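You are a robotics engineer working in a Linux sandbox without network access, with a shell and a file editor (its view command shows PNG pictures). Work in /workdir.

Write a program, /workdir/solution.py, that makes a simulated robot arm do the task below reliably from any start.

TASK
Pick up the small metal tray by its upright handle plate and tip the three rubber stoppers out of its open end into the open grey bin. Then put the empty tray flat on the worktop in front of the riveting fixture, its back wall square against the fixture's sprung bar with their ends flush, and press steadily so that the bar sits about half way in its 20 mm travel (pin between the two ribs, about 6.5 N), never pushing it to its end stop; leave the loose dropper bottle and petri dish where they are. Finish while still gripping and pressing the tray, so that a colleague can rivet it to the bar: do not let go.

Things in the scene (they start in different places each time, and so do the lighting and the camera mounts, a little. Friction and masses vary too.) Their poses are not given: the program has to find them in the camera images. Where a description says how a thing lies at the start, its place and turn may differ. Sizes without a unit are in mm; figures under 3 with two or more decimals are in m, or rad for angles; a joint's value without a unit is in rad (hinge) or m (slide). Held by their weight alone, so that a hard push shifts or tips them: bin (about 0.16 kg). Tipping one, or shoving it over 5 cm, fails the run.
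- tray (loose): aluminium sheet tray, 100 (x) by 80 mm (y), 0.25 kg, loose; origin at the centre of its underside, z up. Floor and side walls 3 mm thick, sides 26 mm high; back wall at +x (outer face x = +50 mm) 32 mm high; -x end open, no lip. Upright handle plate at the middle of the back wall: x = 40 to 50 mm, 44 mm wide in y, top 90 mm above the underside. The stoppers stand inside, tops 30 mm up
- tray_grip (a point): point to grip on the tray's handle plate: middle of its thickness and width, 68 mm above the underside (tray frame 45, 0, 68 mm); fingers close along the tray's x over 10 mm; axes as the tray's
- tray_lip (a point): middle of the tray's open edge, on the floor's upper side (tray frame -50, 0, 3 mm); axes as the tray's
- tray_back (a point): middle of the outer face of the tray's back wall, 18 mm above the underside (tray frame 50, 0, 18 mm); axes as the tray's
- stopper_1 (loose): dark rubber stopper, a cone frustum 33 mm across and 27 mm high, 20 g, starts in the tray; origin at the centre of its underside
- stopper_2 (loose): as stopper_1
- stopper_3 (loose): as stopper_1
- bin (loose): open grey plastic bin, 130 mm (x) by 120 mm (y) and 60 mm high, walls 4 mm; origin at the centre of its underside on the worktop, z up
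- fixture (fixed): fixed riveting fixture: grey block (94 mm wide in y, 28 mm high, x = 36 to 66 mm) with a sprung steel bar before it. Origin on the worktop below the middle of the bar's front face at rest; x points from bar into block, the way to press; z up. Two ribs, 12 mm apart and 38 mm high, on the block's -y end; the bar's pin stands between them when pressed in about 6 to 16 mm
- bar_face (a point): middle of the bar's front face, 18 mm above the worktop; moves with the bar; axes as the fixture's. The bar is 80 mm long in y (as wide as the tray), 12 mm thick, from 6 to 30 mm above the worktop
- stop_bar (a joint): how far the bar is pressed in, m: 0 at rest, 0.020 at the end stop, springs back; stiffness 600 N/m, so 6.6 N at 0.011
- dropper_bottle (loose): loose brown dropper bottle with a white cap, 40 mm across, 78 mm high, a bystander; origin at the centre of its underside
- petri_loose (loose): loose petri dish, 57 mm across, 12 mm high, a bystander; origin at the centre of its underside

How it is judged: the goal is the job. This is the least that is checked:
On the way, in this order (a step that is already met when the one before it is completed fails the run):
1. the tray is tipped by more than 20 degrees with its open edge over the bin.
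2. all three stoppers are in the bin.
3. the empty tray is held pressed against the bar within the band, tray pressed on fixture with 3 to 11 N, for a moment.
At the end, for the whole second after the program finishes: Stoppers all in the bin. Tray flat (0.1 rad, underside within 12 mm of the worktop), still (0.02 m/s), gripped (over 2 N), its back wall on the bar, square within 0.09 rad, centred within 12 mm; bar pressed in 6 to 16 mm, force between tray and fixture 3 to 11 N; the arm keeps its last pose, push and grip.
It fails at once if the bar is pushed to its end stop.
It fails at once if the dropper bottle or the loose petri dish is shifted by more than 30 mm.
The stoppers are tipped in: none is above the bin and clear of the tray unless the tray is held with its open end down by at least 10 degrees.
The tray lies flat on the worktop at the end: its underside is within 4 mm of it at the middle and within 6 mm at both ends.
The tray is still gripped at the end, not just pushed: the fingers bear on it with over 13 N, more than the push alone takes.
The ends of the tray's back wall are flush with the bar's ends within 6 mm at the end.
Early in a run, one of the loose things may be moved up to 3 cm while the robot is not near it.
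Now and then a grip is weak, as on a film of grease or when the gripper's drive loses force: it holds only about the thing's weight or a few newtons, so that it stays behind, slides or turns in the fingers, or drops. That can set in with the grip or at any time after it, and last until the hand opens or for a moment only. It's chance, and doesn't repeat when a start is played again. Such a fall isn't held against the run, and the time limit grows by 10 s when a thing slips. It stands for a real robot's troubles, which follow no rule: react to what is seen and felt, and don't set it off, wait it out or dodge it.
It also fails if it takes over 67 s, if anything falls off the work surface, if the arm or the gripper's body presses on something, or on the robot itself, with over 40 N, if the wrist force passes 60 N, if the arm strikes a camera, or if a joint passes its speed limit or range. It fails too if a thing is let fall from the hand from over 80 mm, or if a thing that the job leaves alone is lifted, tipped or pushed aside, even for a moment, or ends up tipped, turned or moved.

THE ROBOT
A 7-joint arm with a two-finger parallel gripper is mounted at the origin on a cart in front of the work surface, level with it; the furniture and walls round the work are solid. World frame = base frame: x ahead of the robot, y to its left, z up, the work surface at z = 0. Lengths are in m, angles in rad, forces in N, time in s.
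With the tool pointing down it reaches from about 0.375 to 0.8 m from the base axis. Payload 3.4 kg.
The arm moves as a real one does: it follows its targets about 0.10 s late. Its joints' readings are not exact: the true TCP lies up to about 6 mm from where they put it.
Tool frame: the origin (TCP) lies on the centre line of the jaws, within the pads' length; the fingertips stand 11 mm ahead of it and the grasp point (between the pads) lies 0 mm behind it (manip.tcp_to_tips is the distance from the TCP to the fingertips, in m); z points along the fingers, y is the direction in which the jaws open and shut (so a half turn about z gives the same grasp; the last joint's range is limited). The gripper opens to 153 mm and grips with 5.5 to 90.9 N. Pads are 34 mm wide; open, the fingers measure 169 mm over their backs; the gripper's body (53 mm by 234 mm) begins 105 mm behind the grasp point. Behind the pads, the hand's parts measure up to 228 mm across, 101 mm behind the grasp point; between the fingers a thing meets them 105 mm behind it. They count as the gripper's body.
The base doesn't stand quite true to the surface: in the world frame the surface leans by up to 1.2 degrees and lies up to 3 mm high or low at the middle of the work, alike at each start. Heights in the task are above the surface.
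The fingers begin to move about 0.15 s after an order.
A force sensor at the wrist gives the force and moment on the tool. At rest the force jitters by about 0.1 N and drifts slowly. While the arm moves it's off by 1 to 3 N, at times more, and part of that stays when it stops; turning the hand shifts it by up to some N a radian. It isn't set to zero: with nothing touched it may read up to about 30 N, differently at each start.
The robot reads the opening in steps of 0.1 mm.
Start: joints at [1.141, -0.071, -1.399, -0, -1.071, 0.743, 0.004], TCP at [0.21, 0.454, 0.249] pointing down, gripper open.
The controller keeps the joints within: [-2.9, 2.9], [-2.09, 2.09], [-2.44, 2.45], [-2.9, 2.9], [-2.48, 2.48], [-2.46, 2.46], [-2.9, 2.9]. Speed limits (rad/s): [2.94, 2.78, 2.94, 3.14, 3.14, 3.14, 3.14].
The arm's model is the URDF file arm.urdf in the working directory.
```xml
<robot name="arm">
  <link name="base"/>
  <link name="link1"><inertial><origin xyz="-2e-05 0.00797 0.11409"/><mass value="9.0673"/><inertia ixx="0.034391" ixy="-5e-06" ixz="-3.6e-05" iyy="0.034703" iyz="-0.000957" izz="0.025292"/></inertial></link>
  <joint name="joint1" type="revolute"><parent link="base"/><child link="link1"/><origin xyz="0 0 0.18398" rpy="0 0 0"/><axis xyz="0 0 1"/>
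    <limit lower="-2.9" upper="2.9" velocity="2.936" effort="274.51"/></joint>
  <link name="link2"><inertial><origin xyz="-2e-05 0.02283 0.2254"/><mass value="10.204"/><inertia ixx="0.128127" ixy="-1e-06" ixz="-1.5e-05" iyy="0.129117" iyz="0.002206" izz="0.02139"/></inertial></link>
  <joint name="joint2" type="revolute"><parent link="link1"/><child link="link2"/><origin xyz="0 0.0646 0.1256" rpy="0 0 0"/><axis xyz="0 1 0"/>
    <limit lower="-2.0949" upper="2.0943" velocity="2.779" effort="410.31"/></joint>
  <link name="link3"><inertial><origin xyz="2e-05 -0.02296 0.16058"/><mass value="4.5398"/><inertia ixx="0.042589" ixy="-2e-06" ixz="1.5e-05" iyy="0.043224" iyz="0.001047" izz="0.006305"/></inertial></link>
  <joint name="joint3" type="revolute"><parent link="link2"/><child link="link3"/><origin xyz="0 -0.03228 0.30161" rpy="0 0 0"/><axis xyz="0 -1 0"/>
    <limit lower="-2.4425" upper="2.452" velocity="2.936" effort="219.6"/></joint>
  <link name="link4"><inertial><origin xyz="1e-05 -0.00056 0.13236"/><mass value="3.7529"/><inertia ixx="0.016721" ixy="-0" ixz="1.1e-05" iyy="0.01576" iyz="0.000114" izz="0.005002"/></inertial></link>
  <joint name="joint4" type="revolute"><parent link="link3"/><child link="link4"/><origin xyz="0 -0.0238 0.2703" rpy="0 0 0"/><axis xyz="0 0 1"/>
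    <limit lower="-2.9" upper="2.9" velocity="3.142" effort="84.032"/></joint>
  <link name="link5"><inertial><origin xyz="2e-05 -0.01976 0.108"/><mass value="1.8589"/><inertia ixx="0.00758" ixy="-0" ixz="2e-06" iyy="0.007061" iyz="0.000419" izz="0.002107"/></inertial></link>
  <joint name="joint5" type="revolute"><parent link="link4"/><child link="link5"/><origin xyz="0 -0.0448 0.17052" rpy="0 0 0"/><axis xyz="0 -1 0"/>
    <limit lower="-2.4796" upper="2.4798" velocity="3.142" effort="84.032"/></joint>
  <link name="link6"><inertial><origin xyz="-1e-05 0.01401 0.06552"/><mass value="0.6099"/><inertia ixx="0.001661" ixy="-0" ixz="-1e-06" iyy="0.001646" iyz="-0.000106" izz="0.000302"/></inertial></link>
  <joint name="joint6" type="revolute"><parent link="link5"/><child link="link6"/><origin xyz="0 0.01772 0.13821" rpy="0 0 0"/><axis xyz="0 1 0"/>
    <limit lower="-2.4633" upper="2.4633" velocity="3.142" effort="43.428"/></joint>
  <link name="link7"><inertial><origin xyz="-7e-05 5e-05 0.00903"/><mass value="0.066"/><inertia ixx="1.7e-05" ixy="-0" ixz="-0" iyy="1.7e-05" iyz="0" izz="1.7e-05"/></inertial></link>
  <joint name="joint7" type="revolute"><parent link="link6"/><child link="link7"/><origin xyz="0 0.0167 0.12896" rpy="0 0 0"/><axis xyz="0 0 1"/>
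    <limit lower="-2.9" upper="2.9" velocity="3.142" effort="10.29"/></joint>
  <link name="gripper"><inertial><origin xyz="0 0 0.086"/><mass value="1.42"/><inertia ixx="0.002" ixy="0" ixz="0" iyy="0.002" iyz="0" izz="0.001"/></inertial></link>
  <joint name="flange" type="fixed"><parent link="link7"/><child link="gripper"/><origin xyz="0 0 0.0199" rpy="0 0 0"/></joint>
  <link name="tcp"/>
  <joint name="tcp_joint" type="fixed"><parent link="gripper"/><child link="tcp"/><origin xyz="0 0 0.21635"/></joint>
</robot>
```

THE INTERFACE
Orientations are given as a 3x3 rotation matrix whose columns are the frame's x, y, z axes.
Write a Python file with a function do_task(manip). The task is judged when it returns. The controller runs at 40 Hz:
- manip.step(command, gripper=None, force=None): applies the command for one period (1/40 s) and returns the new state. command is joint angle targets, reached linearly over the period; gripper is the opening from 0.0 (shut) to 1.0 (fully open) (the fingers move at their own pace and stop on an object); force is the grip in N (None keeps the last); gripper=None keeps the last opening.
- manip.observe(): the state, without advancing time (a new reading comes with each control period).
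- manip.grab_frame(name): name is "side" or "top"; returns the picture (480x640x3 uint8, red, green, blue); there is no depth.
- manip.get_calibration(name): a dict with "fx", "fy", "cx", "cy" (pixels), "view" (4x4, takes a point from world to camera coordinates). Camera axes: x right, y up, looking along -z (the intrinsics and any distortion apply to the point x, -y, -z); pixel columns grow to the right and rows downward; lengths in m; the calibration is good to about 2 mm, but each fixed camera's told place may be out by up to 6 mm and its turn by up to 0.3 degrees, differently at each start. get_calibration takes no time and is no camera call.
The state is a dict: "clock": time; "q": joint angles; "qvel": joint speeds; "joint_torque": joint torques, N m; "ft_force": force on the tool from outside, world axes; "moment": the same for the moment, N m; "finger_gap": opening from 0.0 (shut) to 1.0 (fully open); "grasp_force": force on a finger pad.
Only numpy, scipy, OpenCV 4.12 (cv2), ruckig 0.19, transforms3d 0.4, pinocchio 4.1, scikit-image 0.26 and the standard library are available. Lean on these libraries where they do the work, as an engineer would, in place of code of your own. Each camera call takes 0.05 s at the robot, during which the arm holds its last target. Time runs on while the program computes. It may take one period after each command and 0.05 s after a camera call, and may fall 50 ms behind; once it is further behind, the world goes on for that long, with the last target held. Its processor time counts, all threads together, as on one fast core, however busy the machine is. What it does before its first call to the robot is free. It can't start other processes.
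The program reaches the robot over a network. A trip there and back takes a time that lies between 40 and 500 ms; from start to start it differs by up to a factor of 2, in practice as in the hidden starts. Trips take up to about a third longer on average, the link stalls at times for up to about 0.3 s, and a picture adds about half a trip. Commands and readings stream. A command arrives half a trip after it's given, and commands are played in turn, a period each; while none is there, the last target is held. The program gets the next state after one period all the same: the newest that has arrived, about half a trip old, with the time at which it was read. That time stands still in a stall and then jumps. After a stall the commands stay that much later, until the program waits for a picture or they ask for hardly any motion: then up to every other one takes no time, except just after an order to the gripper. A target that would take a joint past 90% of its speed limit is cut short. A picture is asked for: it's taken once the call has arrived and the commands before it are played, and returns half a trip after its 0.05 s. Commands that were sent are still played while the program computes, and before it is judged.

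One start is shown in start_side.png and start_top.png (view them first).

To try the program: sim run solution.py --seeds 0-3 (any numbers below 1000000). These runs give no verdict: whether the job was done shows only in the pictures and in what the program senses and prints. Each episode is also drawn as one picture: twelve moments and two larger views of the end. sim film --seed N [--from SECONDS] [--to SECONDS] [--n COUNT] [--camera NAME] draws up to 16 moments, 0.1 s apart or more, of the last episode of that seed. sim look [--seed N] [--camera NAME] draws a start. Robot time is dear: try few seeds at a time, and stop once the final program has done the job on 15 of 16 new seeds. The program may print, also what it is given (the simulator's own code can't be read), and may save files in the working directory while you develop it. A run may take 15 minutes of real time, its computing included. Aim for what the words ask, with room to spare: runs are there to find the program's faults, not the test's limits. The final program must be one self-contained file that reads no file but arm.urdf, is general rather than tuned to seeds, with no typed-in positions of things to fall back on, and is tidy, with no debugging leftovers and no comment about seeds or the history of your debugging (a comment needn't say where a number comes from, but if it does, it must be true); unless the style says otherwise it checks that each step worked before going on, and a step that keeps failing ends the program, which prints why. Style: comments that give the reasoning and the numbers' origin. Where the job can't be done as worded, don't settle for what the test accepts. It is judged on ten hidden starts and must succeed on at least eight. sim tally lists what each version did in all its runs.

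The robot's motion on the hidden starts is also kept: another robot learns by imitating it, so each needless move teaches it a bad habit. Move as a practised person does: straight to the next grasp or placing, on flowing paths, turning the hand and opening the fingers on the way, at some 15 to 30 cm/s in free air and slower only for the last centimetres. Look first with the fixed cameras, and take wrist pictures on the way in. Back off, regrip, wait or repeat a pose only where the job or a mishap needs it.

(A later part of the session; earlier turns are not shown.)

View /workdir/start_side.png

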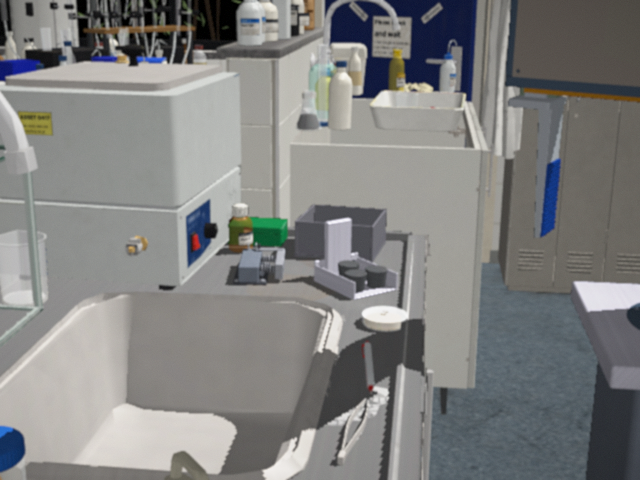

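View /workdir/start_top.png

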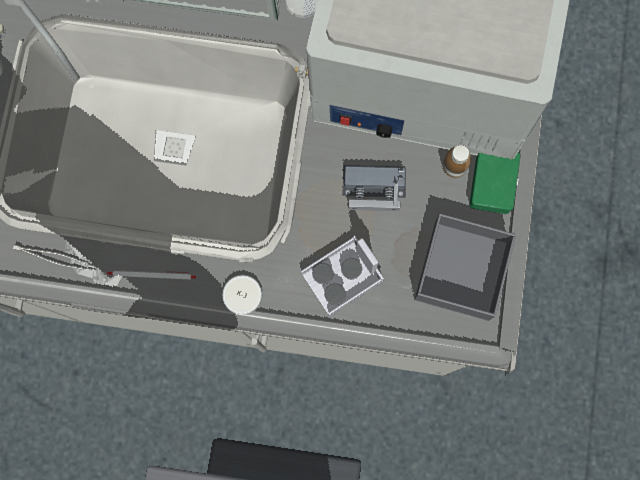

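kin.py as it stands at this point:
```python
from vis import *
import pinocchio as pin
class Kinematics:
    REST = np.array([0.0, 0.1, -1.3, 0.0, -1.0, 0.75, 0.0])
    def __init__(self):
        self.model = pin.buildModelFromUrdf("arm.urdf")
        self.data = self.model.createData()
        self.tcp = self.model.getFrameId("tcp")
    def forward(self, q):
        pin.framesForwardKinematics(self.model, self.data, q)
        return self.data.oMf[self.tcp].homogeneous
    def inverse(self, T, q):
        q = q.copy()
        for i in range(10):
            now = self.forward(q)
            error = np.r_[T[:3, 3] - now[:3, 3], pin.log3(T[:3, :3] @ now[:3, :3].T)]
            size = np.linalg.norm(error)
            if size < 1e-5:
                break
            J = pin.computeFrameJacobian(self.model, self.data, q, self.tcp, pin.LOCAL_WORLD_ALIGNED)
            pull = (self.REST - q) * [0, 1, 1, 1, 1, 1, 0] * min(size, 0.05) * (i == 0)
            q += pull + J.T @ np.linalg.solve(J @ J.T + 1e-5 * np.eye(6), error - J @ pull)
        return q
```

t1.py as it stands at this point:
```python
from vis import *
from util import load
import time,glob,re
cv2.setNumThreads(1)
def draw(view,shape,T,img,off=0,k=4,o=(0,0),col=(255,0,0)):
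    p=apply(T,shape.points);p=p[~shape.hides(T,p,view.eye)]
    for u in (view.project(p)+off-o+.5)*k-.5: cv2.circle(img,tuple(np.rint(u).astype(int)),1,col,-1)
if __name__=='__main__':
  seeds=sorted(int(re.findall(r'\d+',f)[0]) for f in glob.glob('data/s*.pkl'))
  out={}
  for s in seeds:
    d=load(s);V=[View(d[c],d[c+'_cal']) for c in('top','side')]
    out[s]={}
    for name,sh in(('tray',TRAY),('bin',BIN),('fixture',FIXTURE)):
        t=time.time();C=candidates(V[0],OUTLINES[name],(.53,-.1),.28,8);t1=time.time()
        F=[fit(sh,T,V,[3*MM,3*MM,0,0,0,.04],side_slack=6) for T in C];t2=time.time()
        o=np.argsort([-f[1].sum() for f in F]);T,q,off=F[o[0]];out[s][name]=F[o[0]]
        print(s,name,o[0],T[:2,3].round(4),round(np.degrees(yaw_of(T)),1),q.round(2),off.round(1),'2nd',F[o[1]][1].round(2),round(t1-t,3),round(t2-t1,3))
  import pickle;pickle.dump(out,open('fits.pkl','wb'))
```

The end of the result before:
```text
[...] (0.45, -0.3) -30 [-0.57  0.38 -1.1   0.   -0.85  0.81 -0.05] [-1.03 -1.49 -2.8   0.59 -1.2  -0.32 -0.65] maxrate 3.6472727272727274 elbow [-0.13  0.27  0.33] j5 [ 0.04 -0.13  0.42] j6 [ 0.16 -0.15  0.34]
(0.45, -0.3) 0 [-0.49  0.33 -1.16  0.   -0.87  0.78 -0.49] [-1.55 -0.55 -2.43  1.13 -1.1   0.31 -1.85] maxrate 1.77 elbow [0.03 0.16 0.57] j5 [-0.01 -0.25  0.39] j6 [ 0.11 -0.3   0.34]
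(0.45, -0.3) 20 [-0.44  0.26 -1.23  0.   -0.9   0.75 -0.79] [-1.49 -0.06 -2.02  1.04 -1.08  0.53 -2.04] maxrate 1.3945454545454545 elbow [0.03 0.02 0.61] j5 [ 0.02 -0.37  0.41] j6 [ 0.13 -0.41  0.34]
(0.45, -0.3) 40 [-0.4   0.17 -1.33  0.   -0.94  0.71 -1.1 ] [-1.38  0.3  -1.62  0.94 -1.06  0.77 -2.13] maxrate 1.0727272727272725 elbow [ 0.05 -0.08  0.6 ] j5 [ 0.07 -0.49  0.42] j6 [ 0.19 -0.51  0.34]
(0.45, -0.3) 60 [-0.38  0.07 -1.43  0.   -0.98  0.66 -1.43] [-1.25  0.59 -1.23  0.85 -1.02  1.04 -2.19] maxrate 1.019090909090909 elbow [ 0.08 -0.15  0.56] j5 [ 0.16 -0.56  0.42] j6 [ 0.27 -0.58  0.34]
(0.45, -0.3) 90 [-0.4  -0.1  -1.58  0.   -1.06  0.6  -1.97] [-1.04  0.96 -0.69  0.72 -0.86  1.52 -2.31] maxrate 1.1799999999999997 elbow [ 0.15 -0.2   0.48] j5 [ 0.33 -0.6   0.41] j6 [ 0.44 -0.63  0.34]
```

```bash
cd /workdir; cat > ex_tail.py <<'E'

import pickle, ruckig
DOWN=np.diag([-1.,1,-1,1]); DT=1/40
def do_task(manip):
    K=Kinematics();log=[];pics={}
    S={'q':manip.observe()['q'].copy()}
    def step(q,tag,**k):
        S['q']=q;s=manip.step(q,**k);log.append((tag,q.copy(),s));return s
    def go(f,dur,tag,**k):
        n=int(dur*40)
        for i in range(1,n+1):
            u=i/n;step(K.inverse(f(u**3*(10-15*u+6*u*u)),S['q']),tag,**k)
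    def wait(n,tag,**k):
        for i in range(n): s=step(S['q'],tag,**k)
        return s
    def look(tag):
        pics[tag]={c:manip.grab_frame(c) for c in('top','side')};pics[tag]['q']=manip.observe()['q']
        for c in('top','side'):pics[tag][c+'_cal']=manip.get_calibration(c)
        return [View(pics[tag][c],pics[tag][c+'_cal']) for c in('top','side')]
    def line(a,b,tag,dur,G=np.eye(4),**k):
        a,b=np.array(a),np.array(b);go(lambda s:pose(*(a+(b-a)*s))@G@DOWN,dur,tag,**k)
    V=look('start');F={}
    for name,sh in(('tray',TRAY),('bin',BIN),('fixture',FIXTURE)):
        F[name]=max((fit(sh,T,V,[3*MM,3*MM,0,0,0,.04],side_slack=6) for T in candidates(V[0],OUTLINES[name],(.53,-.1),.28,8 if name=='tray' else 2)),key=lambda f:f[1].sum())[0]
    T0=K.forward(S['q']);g=apply(F['tray'],[.045,0,.068]);y=yaw_of(F['tray'])
    line([*T0[:3,3],yaw_of(T0),0],[*g[:2],.125,y,0],'in',2.8,gripper=.6);wait(6,'hover');look('hover')
    line([*g[:2],.125,y,0],[*g,y,0],'down',.8);wait(6,'w');wait(30,'close',gripper=0,force=70);look('grasp')
    G=pose(.095,0,.068);L=apply(F['tray'],[-.05,0,0]);h=1.2;B=F['bin'][:2,3]+.015*np.array([np.cos(h),np.sin(h)])
    line([*L,y,0],[*L[:2],.095,y,0],'lift',.9,G);wait(12,'w2');look('lift')
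    line([*L[:2],.095,y,0],[*B,.095,h,0],'carry',1.5,G);wait(6,'w3');look('over')
    line([*B,.095,h,0],[*B,.068,h,-1.0],'tip',2.0,G);wait(20,'w4');look('tipped')
    line([*B,.068,h,-1.0],[*B,.095,h,0],'untip',1.6,G)
    P=apply(F['fixture'],[-.11,0,0]);fy=yaw_of(F['fixture'])
    line([*B,.095,h,0],[*P[:2],.095,fy,0],'back',1.5,G)
    line([*P[:2],.095,fy,0],[*P[:2],.008,fy,0],'lower',1.0,G);s=wait(12,'w5');look('low')
    f0=s['ft_force'];z=.008
    while z>-.006:
        z-=.0001;s=step(K.inverse(pose(*P[:2],z,fy)@G@DOWN,S['q']),'touch')
        if s['ft_force'][2]-f0[2]>2.5:break
    wait(12,'w6');z+=.001;print(z);P2=apply(F['fixture'],[-.093,0,0])
    line([*P[:2],z-.001,fy,0],[*P[:2],z,fy,0],'ease',.2,G);wait(12,'w7')
    line([*P[:2],z,fy,0],[*P2[:2],z,fy,0],'push',1.5,G);wait(30,'w8');look('end')
    pickle.dump((log,pics,F),open('ex.pkl','wb'))
E
(cat vis.py; tail -n +2 kin.py; cat ex_tail.py) > ex.py; sim run ex.py --seeds 3-3
cat > plot.py <<'E'
import pickle,numpy as np,cv2
from kin import *
np.set_printoptions(precision=2,suppress=True,linewidth=200)
log,pics,F=pickle.load(open('ex.pkl','rb'));K=Kinematics()
for i,(tag,q,s) in enumerate(log):
    if i%(3 if tag in('close','lift','touch','w6') else 8)==0:print(tag,round(s['clock'],2),K.forward(q)[:3,3]*1e3,K.forward(s['q'])[:3,3]*1e3,s['ft_force'],(s['moment']*100).round(1),round(s['finger_gap']*153,1),round(s['grasp_force'],1))
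T=['hover','lift','tipped','low']
cv2.imwrite('m.png',np.vstack([np.hstack([pics[t][c][:,140:620,::-1] for t in T]) for c in('top','side')]))
E
python plot.py
```

View /workdir/m.png

```text
seed 3: ran (23.78 s, 0.39 s of it while the program computed)
  peaks (forces smoothed over 0.04 s; joint_speed as a share of its limit): {'wrist_N': 6.37, 'joint_speed': 0.53}
  printed:
    -0.0003000000000000071
seed 3 drawn, picture: /workdir/pics/film_25_3.png
1 run
in 0.68 [210.08 453.59 249.3 ] [210.08 453.6  249.31] [2.87 0.02 0.31] [-0.  -3.4  1. ] 153.0 0.0
in 0.88 [211.49 450.92 248.73] [210.08 453.6  249.34] [ 2.95 -0.05  0.19] [ 0.5 -2.5  1.7] 152.7 0.0
in 1.07 [218.54 437.55 245.88] [212.28 449.68 248.54] [ 2.46  0.52 -0.05] [ 5.3 -0.7  0.8] 116.2 0.0
in 1.27 [233.89 408.49 239.69] [221.22 432.39 244.68] [2.32 0.79 0.06] [ 6.9 -0.4  1.4] 92.4 0.0
in 1.48 [258.15 362.53 229.9 ] [238.73 399.03 237.64] [3.35 0.59 0.14] [ 6.2 -0.4  1.9] 91.8 0.0
in 1.68 [290.37 301.5  216.9 ] [264.67 349.41 227.09] [3.34 0.09 0.78] [ 4.7 -0.2  1.2] 91.8 0.0
in 1.88 [328.38 229.5  201.56] [298.14 285.48 213.48] [ 3.25 -0.62 -0.84] [ 3.8 -2.   2.3] 91.8 0.0
in 2.08 [369.26 152.06 185.07] [336.91 211.7  197.86] [1.67 0.45 0.54] [-0.  -3.2  0.6] 91.8 0.0
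in 2.27 [409.72  75.41 168.74] [377.31 133.41 181.66] [ 4.32  0.36 -0.15] [-2.5 -4.1  1.4] 91.8 0.0
in 2.48 [446.54   5.67 153.89] [416.36  57.31 164.93] [ 3.12 -0.95  0.21] [-5.1 -5.   0.8] 91.8 0.0
in 2.67 [476.92 -51.89 141.63] [452.28 -10.25 150.43] [ 3.73 -0.33 -1.24] [-8.4 -5.8  0.5] 91.8 0.0
in 2.88 [498.99 -93.69 132.72] [480.82 -64.56 138.79] [ 3.29 -1.83 -0.69] [-9.3 -6.4 -0.2] 91.8 0.0
in 3.08 [ 512.13 -118.59  127.41] [ 500.99 -102.53  130.67] [ 1.93 -1.8   0.19] [-9.1 -6.7 -0.3] 91.8 0.0
in 3.28 [ 517.44 -128.65  125.28] [ 513.19 -123.46  126.37] [ 3.67 -1.11 -0.03] [-7.  -6.1 -0.4] 91.8 0.0
hover 3.48 [ 518.13 -129.94  125.  ] [ 517.48 -129.14  125.27] [ 3.22 -0.59  0.13] [-5.1 -5.2 -1. ] 91.8 0.0
down 3.97 [ 518.13 -129.94  124.59] [ 518.09 -129.78  125.11] [ 2.86 -0.3   0.1 ] [-2.4 -3.5 -0.4] 91.8 0.0
down 4.16 [ 518.12 -129.94  112.14] [ 518.55 -130.1   124.22] [ 3.   -0.53  0.72] [-3.  -1.4 -0. ] 91.8 0.0
down 4.36 [ 518.12 -129.94   86.71] [ 519.12 -130.27  107.78] [ 3.22 -1.5   0.6 ] [-3.7 -4.7 -0.5] 91.8 0.0
down 4.56 [ 518.13 -129.94   69.7 ] [ 516.28 -129.59   79.5 ] [ 2.73 -0.23 -0.73] [-3.4 -3.  -0.3] 91.8 0.0
w 4.77 [ 518.13 -129.94   68.  ] [ 516.76 -129.64   67.04] [ 2.6  -0.49 -0.59] [-2.3 -3.4  0.1] 91.8 0.0
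close 4.86 [ 518.13 -129.94   68.  ] [ 517.66 -129.86   67.33] [ 2.94 -0.34  0.1 ] [-3.3 -3.5  0.2] 91.8 0.0
close 4.93 [ 518.13 -129.94   68.  ] [ 518.11 -129.97   67.8 ] [ 2.88 -0.56 -0.06] [-2.8 -3.9 -0.1] 91.8 0.0
close 5.01 [ 518.13 -129.94   68.  ] [ 518.38 -130.04   68.16] [ 2.84 -0.65  0.06] [-3.2 -3.2 -0.1] 91.8 0.0
close 5.09 [ 518.13 -129.94   68.  ] [ 518.44 -130.05   68.3 ] [ 2.97 -0.68  0.08] [-2.8 -3.8 -0.6] 88.1 0.0
close 5.16 [ 518.13 -129.94   68.  ] [ 518.46 -130.06   68.32] [ 2.89 -0.73 -0.05] [-3.5 -2.8  0.5] 76.4 0.0
close 5.23 [ 518.13 -129.94   68.  ] [ 518.46 -130.06   68.32] [ 2.94 -0.56 -0.08] [-3.7 -3.3 -0.3] 60.6 0.0
close 5.31 [ 518.13 -129.94   68.  ] [ 518.6  -129.88   68.35] [4.68 2.36 1.22] [  5.1 -20.3  -7.3] 44.1 5.9
close 5.38 [ 518.13 -129.94   68.  ] [ 518.65 -129.92   68.34] [ 2.76 -1.45 -0.69] [-35.6   7.4   2.3] 43.4 70.0
close 5.46 [ 518.13 -129.94   68.  ] [ 518.66 -129.92   68.34] [ 2.75 -1.52 -0.49] [-35.7   6.3   1.6] 43.4 70.0
close 5.53 [ 518.13 -129.94   68.  ] [ 518.65 -129.91   68.33] [ 3.15 -1.2  -0.01] [-35.9  -1.4   2.9] 43.4 70.0
lift 5.9 [ 518.13 -129.94   68.02] [ 518.67 -129.91   68.29] [ 3.86 -0.71  2.1 ] [-25.2 -19.    4.8] 43.4 70.0
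lift 5.97 [ 518.13 -129.94   69.1 ] [ 518.67 -129.91   68.29] [ 4.21 -0.75  2.25] [-25.  -21.4   3.2] 43.4 70.0
lift 6.05 [ 518.13 -129.94   73.11] [ 518.67 -129.91   68.31] [ 3.63 -0.96  1.32] [-27.6 -11.5   3.6] 43.4 70.0
lift 6.12 [ 518.12 -129.94   80.82] [ 518.32 -129.81   68.59] [ 3.72 -0.86 -3.86] [ -6.  -21.7  -0.2] 43.4 70.0
lift 6.2 [ 518.13 -129.94   92.  ] [ 516.37 -129.33   70.89] [ 2.39 -1.09 -4.56] [-4.4 -6.1  1.2] 43.4 70.0
lift 6.28 [ 518.13 -129.94  105.69] [ 515.38 -129.09   78.74] [ 2.38 -0.15 -4.71] [-3.4 -5.9  0.4] 43.4 70.0
lift 6.36 [ 518.13 -129.94  120.44] [ 516.25 -129.3    90.92] [ 2.87  0.27 -4.74] [-4.4 -8.  -0.4] 43.4 70.0
lift 6.42 [ 518.13 -129.94  134.65] [ 517.62 -129.65  104.55] [ 3.29 -0.75 -4.24] [ -6.2 -10.6  -0.1] 43.4 70.0
lift 6.5 [ 518.13 -129.94  146.8 ] [ 519.06 -130.    120.94] [ 2.7  -0.69 -2.67] [ -5.1 -11.7  -0.8] 43.4 70.0
lift 6.58 [ 518.12 -129.94  155.74] [ 520.01 -130.23  136.32] [ 2.87 -0.47 -1.95] [ -5.9 -10.2   0.2] 43.4 70.0
lift 6.66 [ 518.13 -129.94  160.96] [ 520.46 -130.38  150.21] [ 2.99  0.27 -2.33] [-4.6 -9.7  0.6] 43.4 70.0
lift 6.72 [ 518.13 -129.94  162.85] [ 520.41 -130.44  157.91] [ 3.31 -0.3  -2.15] [-4.1 -9.5 -0.8] 43.4 70.0
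w2 6.85 [ 518.13 -129.94  163.  ] [ 519.51 -130.26  163.64] [ 2.82 -0.66 -2.66] [ -4.8 -10.7  -0.6] 43.4 70.0
w2 7.05 [ 518.13 -129.94  163.  ] [ 517.5  -129.76  162.37] [ 2.88 -0.65 -3.2 ] [-4.6 -8.4 -0.1] 43.4 70.0
carry 7.54 [ 519.34 -130.28  163.  ] [ 517.95 -129.94  162.85] [ 2.94 -0.72 -3.12] [-5.2 -9.6  1.2] 43.4 70.0
carry 7.75 [ 526.9  -132.55  163.  ] [ 519.97 -130.44  162.89] [ 2.31 -0.42 -3.27] [-2.9 -6.  -1.8] 43.4 70.0
carry 7.94 [ 538.49 -137.61  163.  ] [ 528.88 -132.96  162.95] [ 2.28 -0.07 -2.83] [-1.3 -7.7 -0.4] 43.4 70.0
carry 8.15 [ 546.01 -146.68  163.  ] [ 541.08 -139.08  162.88] [ 3.1  -0.31 -2.73] [  1.1 -13.4   0.3] 43.4 70.0
carry 8.34 [ 546.19 -160.24  163.  ] [ 546.78 -148.84  162.77] [ 3.14 -0.55 -2.74] [  3.4 -12.8   1.9] 43.4 70.0
carry 8.54 [ 543.07 -173.58  163.  ] [ 545.55 -162.99  162.72] [ 3.34 -0.33 -3.3 ] [ 1.3 -8.1  2.5] 43.4 70.0
carry 8.74 [ 541.24 -180.03  163.  ] [ 542.17 -175.57  162.75] [ 2.61 -0.15 -3.44] [-3.1 -4.8  2.6] 43.4 70.0
w3 8.94 [ 541.08 -180.55  163.  ] [ 540.8  -180.43  162.8 ] [ 2.87 -0.24 -3.2 ] [-0.9 -5.   1.8] 43.4 70.0
tip 9.43 [ 541.03 -180.69  163.15] [ 541.05 -180.6   162.85] [ 2.62  0.09 -3.15] [ 2.6 -5.3  2.2] 43.4 70.0
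tip 9.62 [ 540.25 -182.7   165.21] [ 541.11 -180.36  163.02] [ 2.87  0.37 -3.14] [ 4.6 -5.5  1.5] 43.4 70.0
tip 9.82 [ 537.97 -188.57  170.47] [ 540.29 -182.54  165.85] [ 2.87  0.31 -3.31] [-2.4 -2.   1.4] 43.4 70.0
tip 10.03 [ 533.76 -199.39  177.87] [ 537.69 -189.87  172.99] [ 2.65  1.02 -3.48] [-22.3   6.3   1.8] 43.4 70.0
tip 10.22 [ 527.68 -215.03  184.8 ] [ 532.96 -202.55  181.45] [ 3.16  0.07 -2.58] [-54.6  18.3   2. ] 43.4 70.0
tip 10.43 [ 520.52 -233.44  188.76] [ 526.2  -220.41  187.96] [ 1.81 -0.63 -3.13] [-92.3  32.8   1.2] 43.4 70.0
tip 10.62 [ 513.64 -251.14  189.06] [ 518.61 -240.24  190.37] [ 2.52 -0.96 -3.8 ] [-125.5   44.8    0.9] 43.4 70.0
tip 10.82 [ 508.37 -264.71  187.18] [ 511.48 -257.47  189.01] [ 2.14  0.14 -2.31] [-144.5   54.3    1. ] 43.4 70.0
tip 11.03 [ 505.41 -272.31  185.34] [ 506.72 -269.87  186.06] [ 2.25 -0.65 -2.25] [-163.6   61.1    1.2] 43.4 70.0
tip 11.23 [ 504.55 -274.53  184.7 ] [ 504.43 -275.31  184.34] [ 2.32 -0.73 -2.28] [-169.8   64.1    2.1] 43.4 70.0
w4 11.43 [ 504.53 -274.59  184.68] [ 504.48 -274.76  185.05] [ 2.71 -0.2  -2.04] [-164.1   59.5   -0.1] 43.4 70.0
w4 11.62 [ 504.53 -274.59  184.68] [ 504.5  -274.56  185.18] [ 2.55 -0.08 -2.47] [-167.8   62.6    0.8] 43.4 70.0
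untip 12.12 [ 504.53 -274.58  184.68] [ 504.57 -274.49  184.74] [ 2.65 -0.11 -2.26] [-167.8   62.     0. ] 43.4 70.0
untip 12.32 [ 505.47 -272.16  185.38] [ 504.66 -274.31  184.77] [ 2.59 -0.31 -2.49] [-169.6   62.6    0.8] 43.4 70.0
untip 12.53 [ 509.63 -261.46  187.8 ] [ 506.27 -271.34  184.21] [ 2.27 -1.28 -2.41] [-171.1   63.9    0.6] 43.4 70.0
untip 12.72 [ 517.17 -242.06  189.31] [ 510.82 -258.99  186.95] [ 2.57  0.03 -2.11] [-154.6   56.2    0.7] 43.4 70.0
untip 12.92 [ 526.17 -218.93  185.98] [ 518.6  -238.11  188.99] [ 3.83 -0.12 -2.11] [-121.1   43.5    1. ] 43.4 70.0
untip 13.12 [ 533.92 -198.98  177.63] [ 526.97 -213.59  186.26] [ 2.43 -0.16 -1.95] [-76.   28.6   2.1] 43.4 70.0
untip 13.32 [ 538.79 -186.45  168.69] [ 534.9  -192.47  177.68] [ 2.71  0.21 -1.4 ] [-31.6   9.1   1. ] 43.4 70.0
untip 13.52 [ 540.81 -181.26  163.75] [ 539.29 -180.66  168.8 ] [ 2.97  0.29 -3.26] [-4.3 -1.7  1.6] 43.4 70.0
back 13.72 [ 541.09 -180.55  163.  ] [ 541.15 -177.32  164.53] [ 2.69  0.38 -2.74] [ 6.8 -5.9  1.8] 43.4 70.0
back 13.92 [ 542.25 -176.11  163.  ] [ 540.57 -180.34  163.03] [ 2.68 -0.32 -2.66] [-4.3 -3.   2. ] 43.4 70.0
back 14.12 [ 546.89 -157.78  163.  ] [ 542.46 -175.35  162.94] [ 1.77 -0.67 -2.6 ] [-8.6 -2.6  2.6] 43.4 70.0
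back 14.32 [ 553.02 -128.54  163.  ] [ 548.3  -154.13  162.77] [ 3.18 -0.53 -2.28] [-5.7 -4.8  2.2] 43.4 70.0
back 14.52 [555.64 -98.16 163.  ] [ 554.39 -123.38  162.81] [ 2.86  0.12 -2.36] [-0.6 -9.3  0.7] 43.4 70.0
back 14.72 [552.61 -74.12 163.  ] [556.01 -93.48 162.81] [ 2.33 -0.07 -2.17] [ 2.4 -9.2  0.5] 43.4 70.0
back 14.92 [547.78 -59.84 163.  ] [552.01 -71.19 162.8 ] [ 2.63 -0.8  -3.21] [ 3.5 -7.5 -0.3] 43.4 70.0
back 15.12 [545.73 -55.34 163.  ] [547.34 -59.13 162.88] [ 3.27 -0.09 -2.22] [ 2.6 -5.7 -0.5] 43.4 70.0
lower 15.32 [545.68 -55.23 161.6 ] [545.93 -56.18 162.94] [ 2.79 -0.43 -2.49] [-2.6 -6.5 -0. ] 43.4 70.0
lower 15.52 [545.67 -55.23 145.8 ] [546.47 -55.88 160.76] [ 3.15 -0.56 -1.57] [-3.7 -4.5  0.9] 43.4 70.0
lower 15.72 [545.68 -55.23 115.43] [546.35 -55.4  140.27] [ 3.48 -0.8  -1.95] [-2.8 -7.6 -0.6] 43.4 70.0
lower 15.92 [545.67 -55.23  87.45] [544.28 -55.08 106.48] [ 2.71 -0.69 -3.44] [-2.4 -7.4 -0. ] 43.4 70.0
lower 16.12 [545.68 -55.23  76.33] [544.03 -55.05  81.59] [ 2.29 -0.41 -3.76] [-2.8 -7.4 -0.9] 43.4 70.0
w5 16.32 [545.68 -55.23  76.  ] [545.46 -55.19  75.8 ] [ 3.14 -0.58 -2.23] [ -3.5 -10.4   0.2] 43.4 70.0
touch 16.81 [545.68 -55.23  75.9 ] [545.98 -55.28  76.28] [ 2.75 -0.6  -2.57] [-3.7 -6.6  0.8] 43.4 70.0
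touch 16.88 [545.68 -55.23  75.6 ] [545.97 -55.28  76.28] [ 2.75 -0.61 -2.66] [-3.7 -7.5  0.5] 43.4 70.0
touch 16.96 [545.68 -55.23  75.3 ] [546.03 -55.29  76.28] [ 2.83 -0.53 -2.44] [-2.9 -7.1 -0.3] 43.4 70.0
touch 17.04 [545.68 -55.23  75.  ] [546.16 -55.3   76.16] [ 2.84 -0.48 -2.38] [-3.3 -7.7  0.6] 43.4 70.0
touch 17.11 [545.68 -55.23  74.7 ] [546.13 -55.3   75.94] [ 3.11 -0.47 -2.35] [-3.  -8.6 -0.2] 43.4 70.0
touch 17.18 [545.68 -55.23  74.4 ] [546.01 -55.29  75.62] [ 3.09 -0.33 -2.62] [-4.  -7.5 -0.4] 43.4 70.0
touch 17.26 [545.68 -55.23  74.1 ] [545.95 -55.28  75.3 ] [ 3.   -0.54 -2.6 ] [-4.  -6.9 -0.2] 43.4 70.0
touch 17.33 [545.68 -55.23  73.8 ] [545.89 -55.28  74.89] [ 2.97 -0.56 -2.6 ] [-3.5 -7.2  1. ] 43.4 70.0
touch 17.41 [545.68 -55.23  73.5 ] [545.83 -55.26  74.44] [ 2.85 -0.5  -2.43] [-3.5 -7.1  0.2] 43.4 70.0
touch 17.48 [545.68 -55.23  73.2 ] [545.77 -55.26  74.  ] [ 2.91 -0.56 -2.56] [-2.6 -7.6 -0.3] 43.4 70.0
touch 17.56 [545.68 -55.23  72.9 ] [545.72 -55.26  73.6 ] [ 2.77 -0.44 -2.56] [-2.4 -8.4 -0.7] 43.4 70.0
touch 17.64 [545.68 -55.23  72.6 ] [545.7  -55.26  73.22] [ 3.01 -0.44 -2.54] [-2.8 -7.1  0.3] 43.4 70.0
touch 17.71 [545.68 -55.23  72.3 ] [545.69 -55.26  72.94] [ 3.1  -0.39 -2.44] [-3.5 -7.   0.1] 43.4 70.0
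touch 17.78 [545.68 -55.23  72.  ] [545.69 -55.26  72.63] [ 3.04 -0.39 -2.52] [-2.8 -6.7  0.1] 43.4 70.0
touch 17.86 [545.68 -55.23  71.7 ] [545.69 -55.25  72.33] [ 2.95 -0.41 -2.43] [-2.9 -8.3 -0.1] 43.4 70.0
touch 17.93 [545.68 -55.23  71.4 ] [545.68 -55.26  72.02] [ 3.1  -0.45 -2.53] [-4.  -6.4 -0.4] 43.4 70.0
touch 18.01 [545.68 -55.23  71.1 ] [545.68 -55.25  71.72] [ 3.01 -0.52 -2.5 ] [-2.9 -7.9  0.1] 43.4 70.0
touch 18.08 [545.68 -55.23  70.8 ] [545.68 -55.26  71.42] [ 3.   -0.56 -2.41] [-3.1 -7.5  0. ] 43.4 70.0
touch 18.17 [545.68 -55.23  70.5 ] [545.68 -55.26  71.08] [ 3.18 -0.74 -2.41] [-3.6 -8.3 -0.2] 43.4 70.0
touch 18.23 [545.68 -55.23  70.2 ] [545.68 -55.25  70.81] [ 3.15 -0.7  -2.39] [-3.5 -7.  -0.6] 43.4 70.0
touch 18.31 [545.68 -55.23  69.9 ] [545.68 -55.26  70.51] [ 3.22 -0.62 -2.3 ] [-3.5 -8.2  0.1] 43.4 70.0
touch 18.38 [545.68 -55.23  69.6 ] [545.68 -55.25  70.21] [ 3.24 -0.8  -2.3 ] [-2.9 -7.7  0.3] 43.4 70.0
touch 18.46 [545.68 -55.23  69.3 ] [545.67 -55.26  69.91] [ 3.13 -0.59 -2.54] [-3.4 -8.4  0.5] 43.4 70.0
touch 18.54 [545.68 -55.23  69.  ] [545.68 -55.26  69.58] [ 3.06 -0.67 -2.45] [-4.4 -7.9 -0.4] 43.4 70.0
touch 18.61 [545.68 -55.23  68.7 ] [545.68 -55.26  69.31] [ 3.13 -0.59 -2.51] [-3.8 -8.1  0.2] 43.4 70.0
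touch 18.68 [545.68 -55.23  68.4 ] [545.68 -55.25  69.02] [ 3.03 -0.46 -2.6 ] [-3.2 -7.5 -0.1] 43.4 70.0
touch 18.77 [545.68 -55.23  68.1 ] [545.68 -55.25  68.68] [ 2.9  -0.38 -2.42] [-3.1 -7.6 -0.8] 43.4 70.0
touch 18.83 [545.68 -55.23  67.8 ] [545.68 -55.25  68.41] [ 3.25 -0.55 -2.54] [-3.4 -7.6  0.5] 43.4 70.0
touch 18.91 [545.68 -55.23  67.5 ] [545.68 -55.25  68.11] [ 3.19 -0.45 -2.45] [-3.8 -7.6 -0.1] 43.4 70.0
touch 18.99 [545.68 -55.23  67.2 ] [545.67 -55.25  67.78] [ 3.09 -0.5  -2.47] [-3.1 -7.5 -0.1] 43.4 70.0
touch 19.06 [545.68 -55.23  66.9 ] [545.67 -55.26  67.51] [ 3.07 -0.67 -2.48] [-3.3 -8.1  0.5] 43.4 70.0
w6 19.13 [545.68 -55.23  66.7 ] [545.73 -55.25  67.34] [2.48 0.84 2.43] [16.6  4.6 -0.7] 43.4 70.0
w6 19.21 [545.68 -55.23  66.7 ] [545.79 -55.25  67.33] [2.2  1.1  3.25] [25.9 16.9 -2.6] 43.4 70.0
w6 19.28 [545.68 -55.23  66.7 ] [545.85 -55.24  67.31] [1.74 1.37 5.19] [31.  26.4 -2.2] 43.4 70.0
w6 19.36 [545.68 -55.23  66.7 ] [545.88 -55.22  67.3 ] [1.51 1.17 6.02] [25.2 29.6 -3.2] 43.4 70.0
ease 19.61 [545.68 -55.23  67.7 ] [545.88 -55.22  67.29] [1.45 1.27 6.25] [23.7 30.7 -3.3] 43.4 70.0
w7 19.82 [545.68 -55.23  67.7 ] [545.89 -55.22  67.29] [1.51 1.32 6.17] [23.2 31.4 -3.4] 43.4 70.0
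push 20.01 [545.72 -55.22  67.7 ] [545.88 -55.22  67.29] [1.63 1.35 6.24] [24.8 30.6 -4.2] 43.4 70.0
push 20.21 [546.66 -55.16  67.7 ] [545.92 -55.23  67.32] [1.32 0.77 3.59] [18.2 36.9 -5.3] 43.4 70.0
push 20.41 [549.24 -54.99  67.7 ] [546.33 -55.18  67.34] [ 0.14 -0.67  2.54] [-24.8  67.3  -6.5] 43.4 70.0
push 20.61 [553.1  -54.73  67.7 ] [550.28 -55.04  67.35] [ 2.74 -0.44 -1.11] [-8.3  5.5 -2.2] 43.4 70.0
push 20.82 [557.26 -54.45  67.7 ] [554.5  -54.69  67.45] [ 2.83 -0.61 -2.59] [-2.8 -7.5 -0.1] 43.4 70.0
push 21.01 [560.57 -54.23  67.7 ] [558.06 -54.41  67.57] [ 2.2  -0.81 -2.81] [-15.8  12.3   2.9] 43.4 70.0
push 21.21 [562.31 -54.11  67.7 ] [560.56 -54.22  67.51] [ 1.12 -1.43 -2.2 ] [-26.6  48.7   8.6] 43.4 70.0
push 21.41 [562.63 -54.09  67.7 ] [561.88 -54.14  67.51] [ 0.3  -1.71 -2.33] [-31.9  67.5  11.3] 43.4 70.0
w8 21.61 [562.63 -54.09  67.7 ] [562.15 -54.11  67.54] [-0.02 -1.73 -2.81] [-33.3  70.7  11.4] 43.4 70.0
w8 21.82 [562.63 -54.09  67.7 ] [562.23 -54.11  67.56] [-0.01 -1.47 -3.19] [-34.7  74.   12. ] 43.4 70.0
w8 22.01 [562.63 -54.09  67.7 ] [562.29 -54.1   67.61] [ 0.06 -1.48 -3.78] [-32.7  75.4  12.1] 43.4 70.0
```

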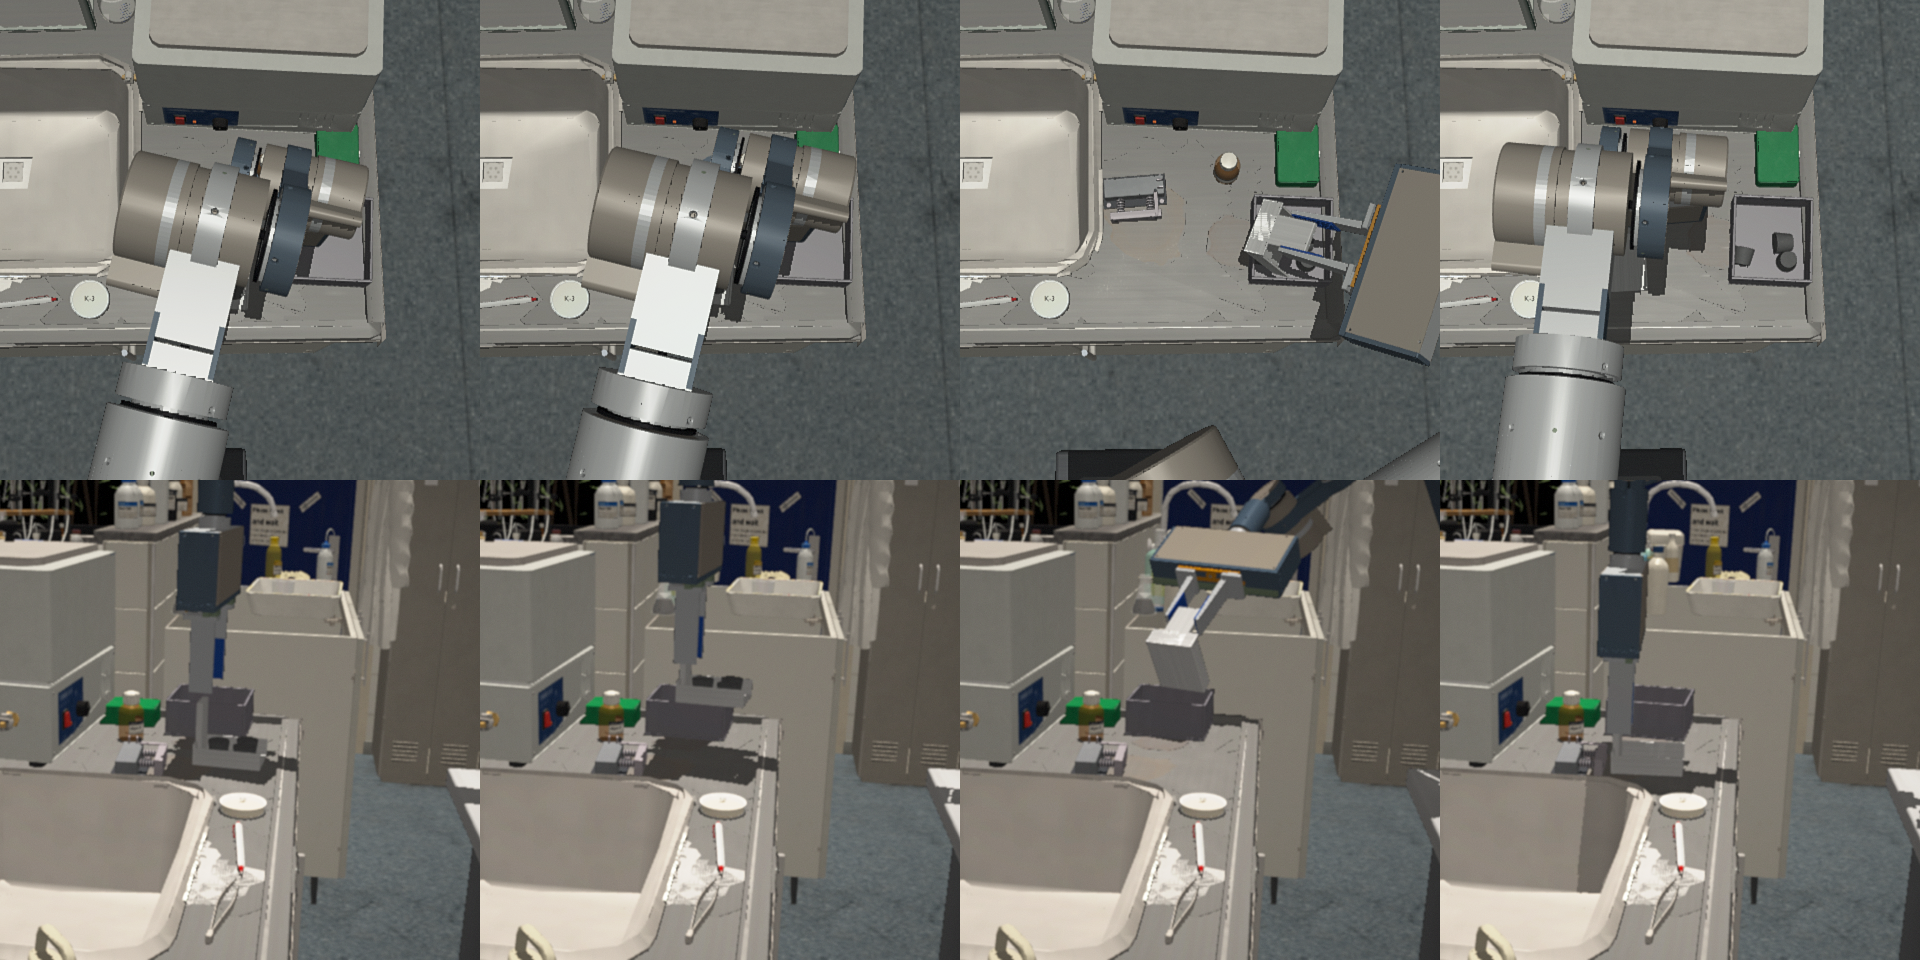

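```bash
cd /workdir; cat > t3.py <<'E'
from t1 import *
from kin import Kinematics
import pickle
np.set_printoptions(precision=1,suppress=True)
log,pics,F=pickle.load(open('ex.pkl','rb'));K=Kinematics()
DOWN=np.diag([-1.,1,-1,1])
HAND=Shape([(-26.5,26.5,-117,117,105,190),(-17,17,22,30,-11,105),(-17,17,-30,-22,-11,105)],5)
out=[]
for t,c in(('tipped','top'),('tipped','side'),('hover','side'),('low','side'),('end','side'),('grasp','side')):
    p=pics[t];v=View(p[c],p[c+'_cal']);H=K.forward(p['q'])@DOWN
    o=(v.project(apply(H,[0,0,.055]))-[105,115]).astype(int);o[0]=min(o[0],430)
    im=cv2.resize(p[c][o[1]:o[1]+230,o[0]:o[0]+210],None,fx=3,fy=3,interpolation=cv2.INTER_CUBIC)
    im=(255*(im/255)**.7).astype(np.uint8)
    if t in('tipped','hover'):draw(v,HAND,H,im,0,3,o)
    out.append(im[...,::-1])
cv2.imwrite('m.png',np.vstack([np.hstack(out[:3]),np.hstack(out[3:])]))
E
python t3.py
```

View /workdir/m.png

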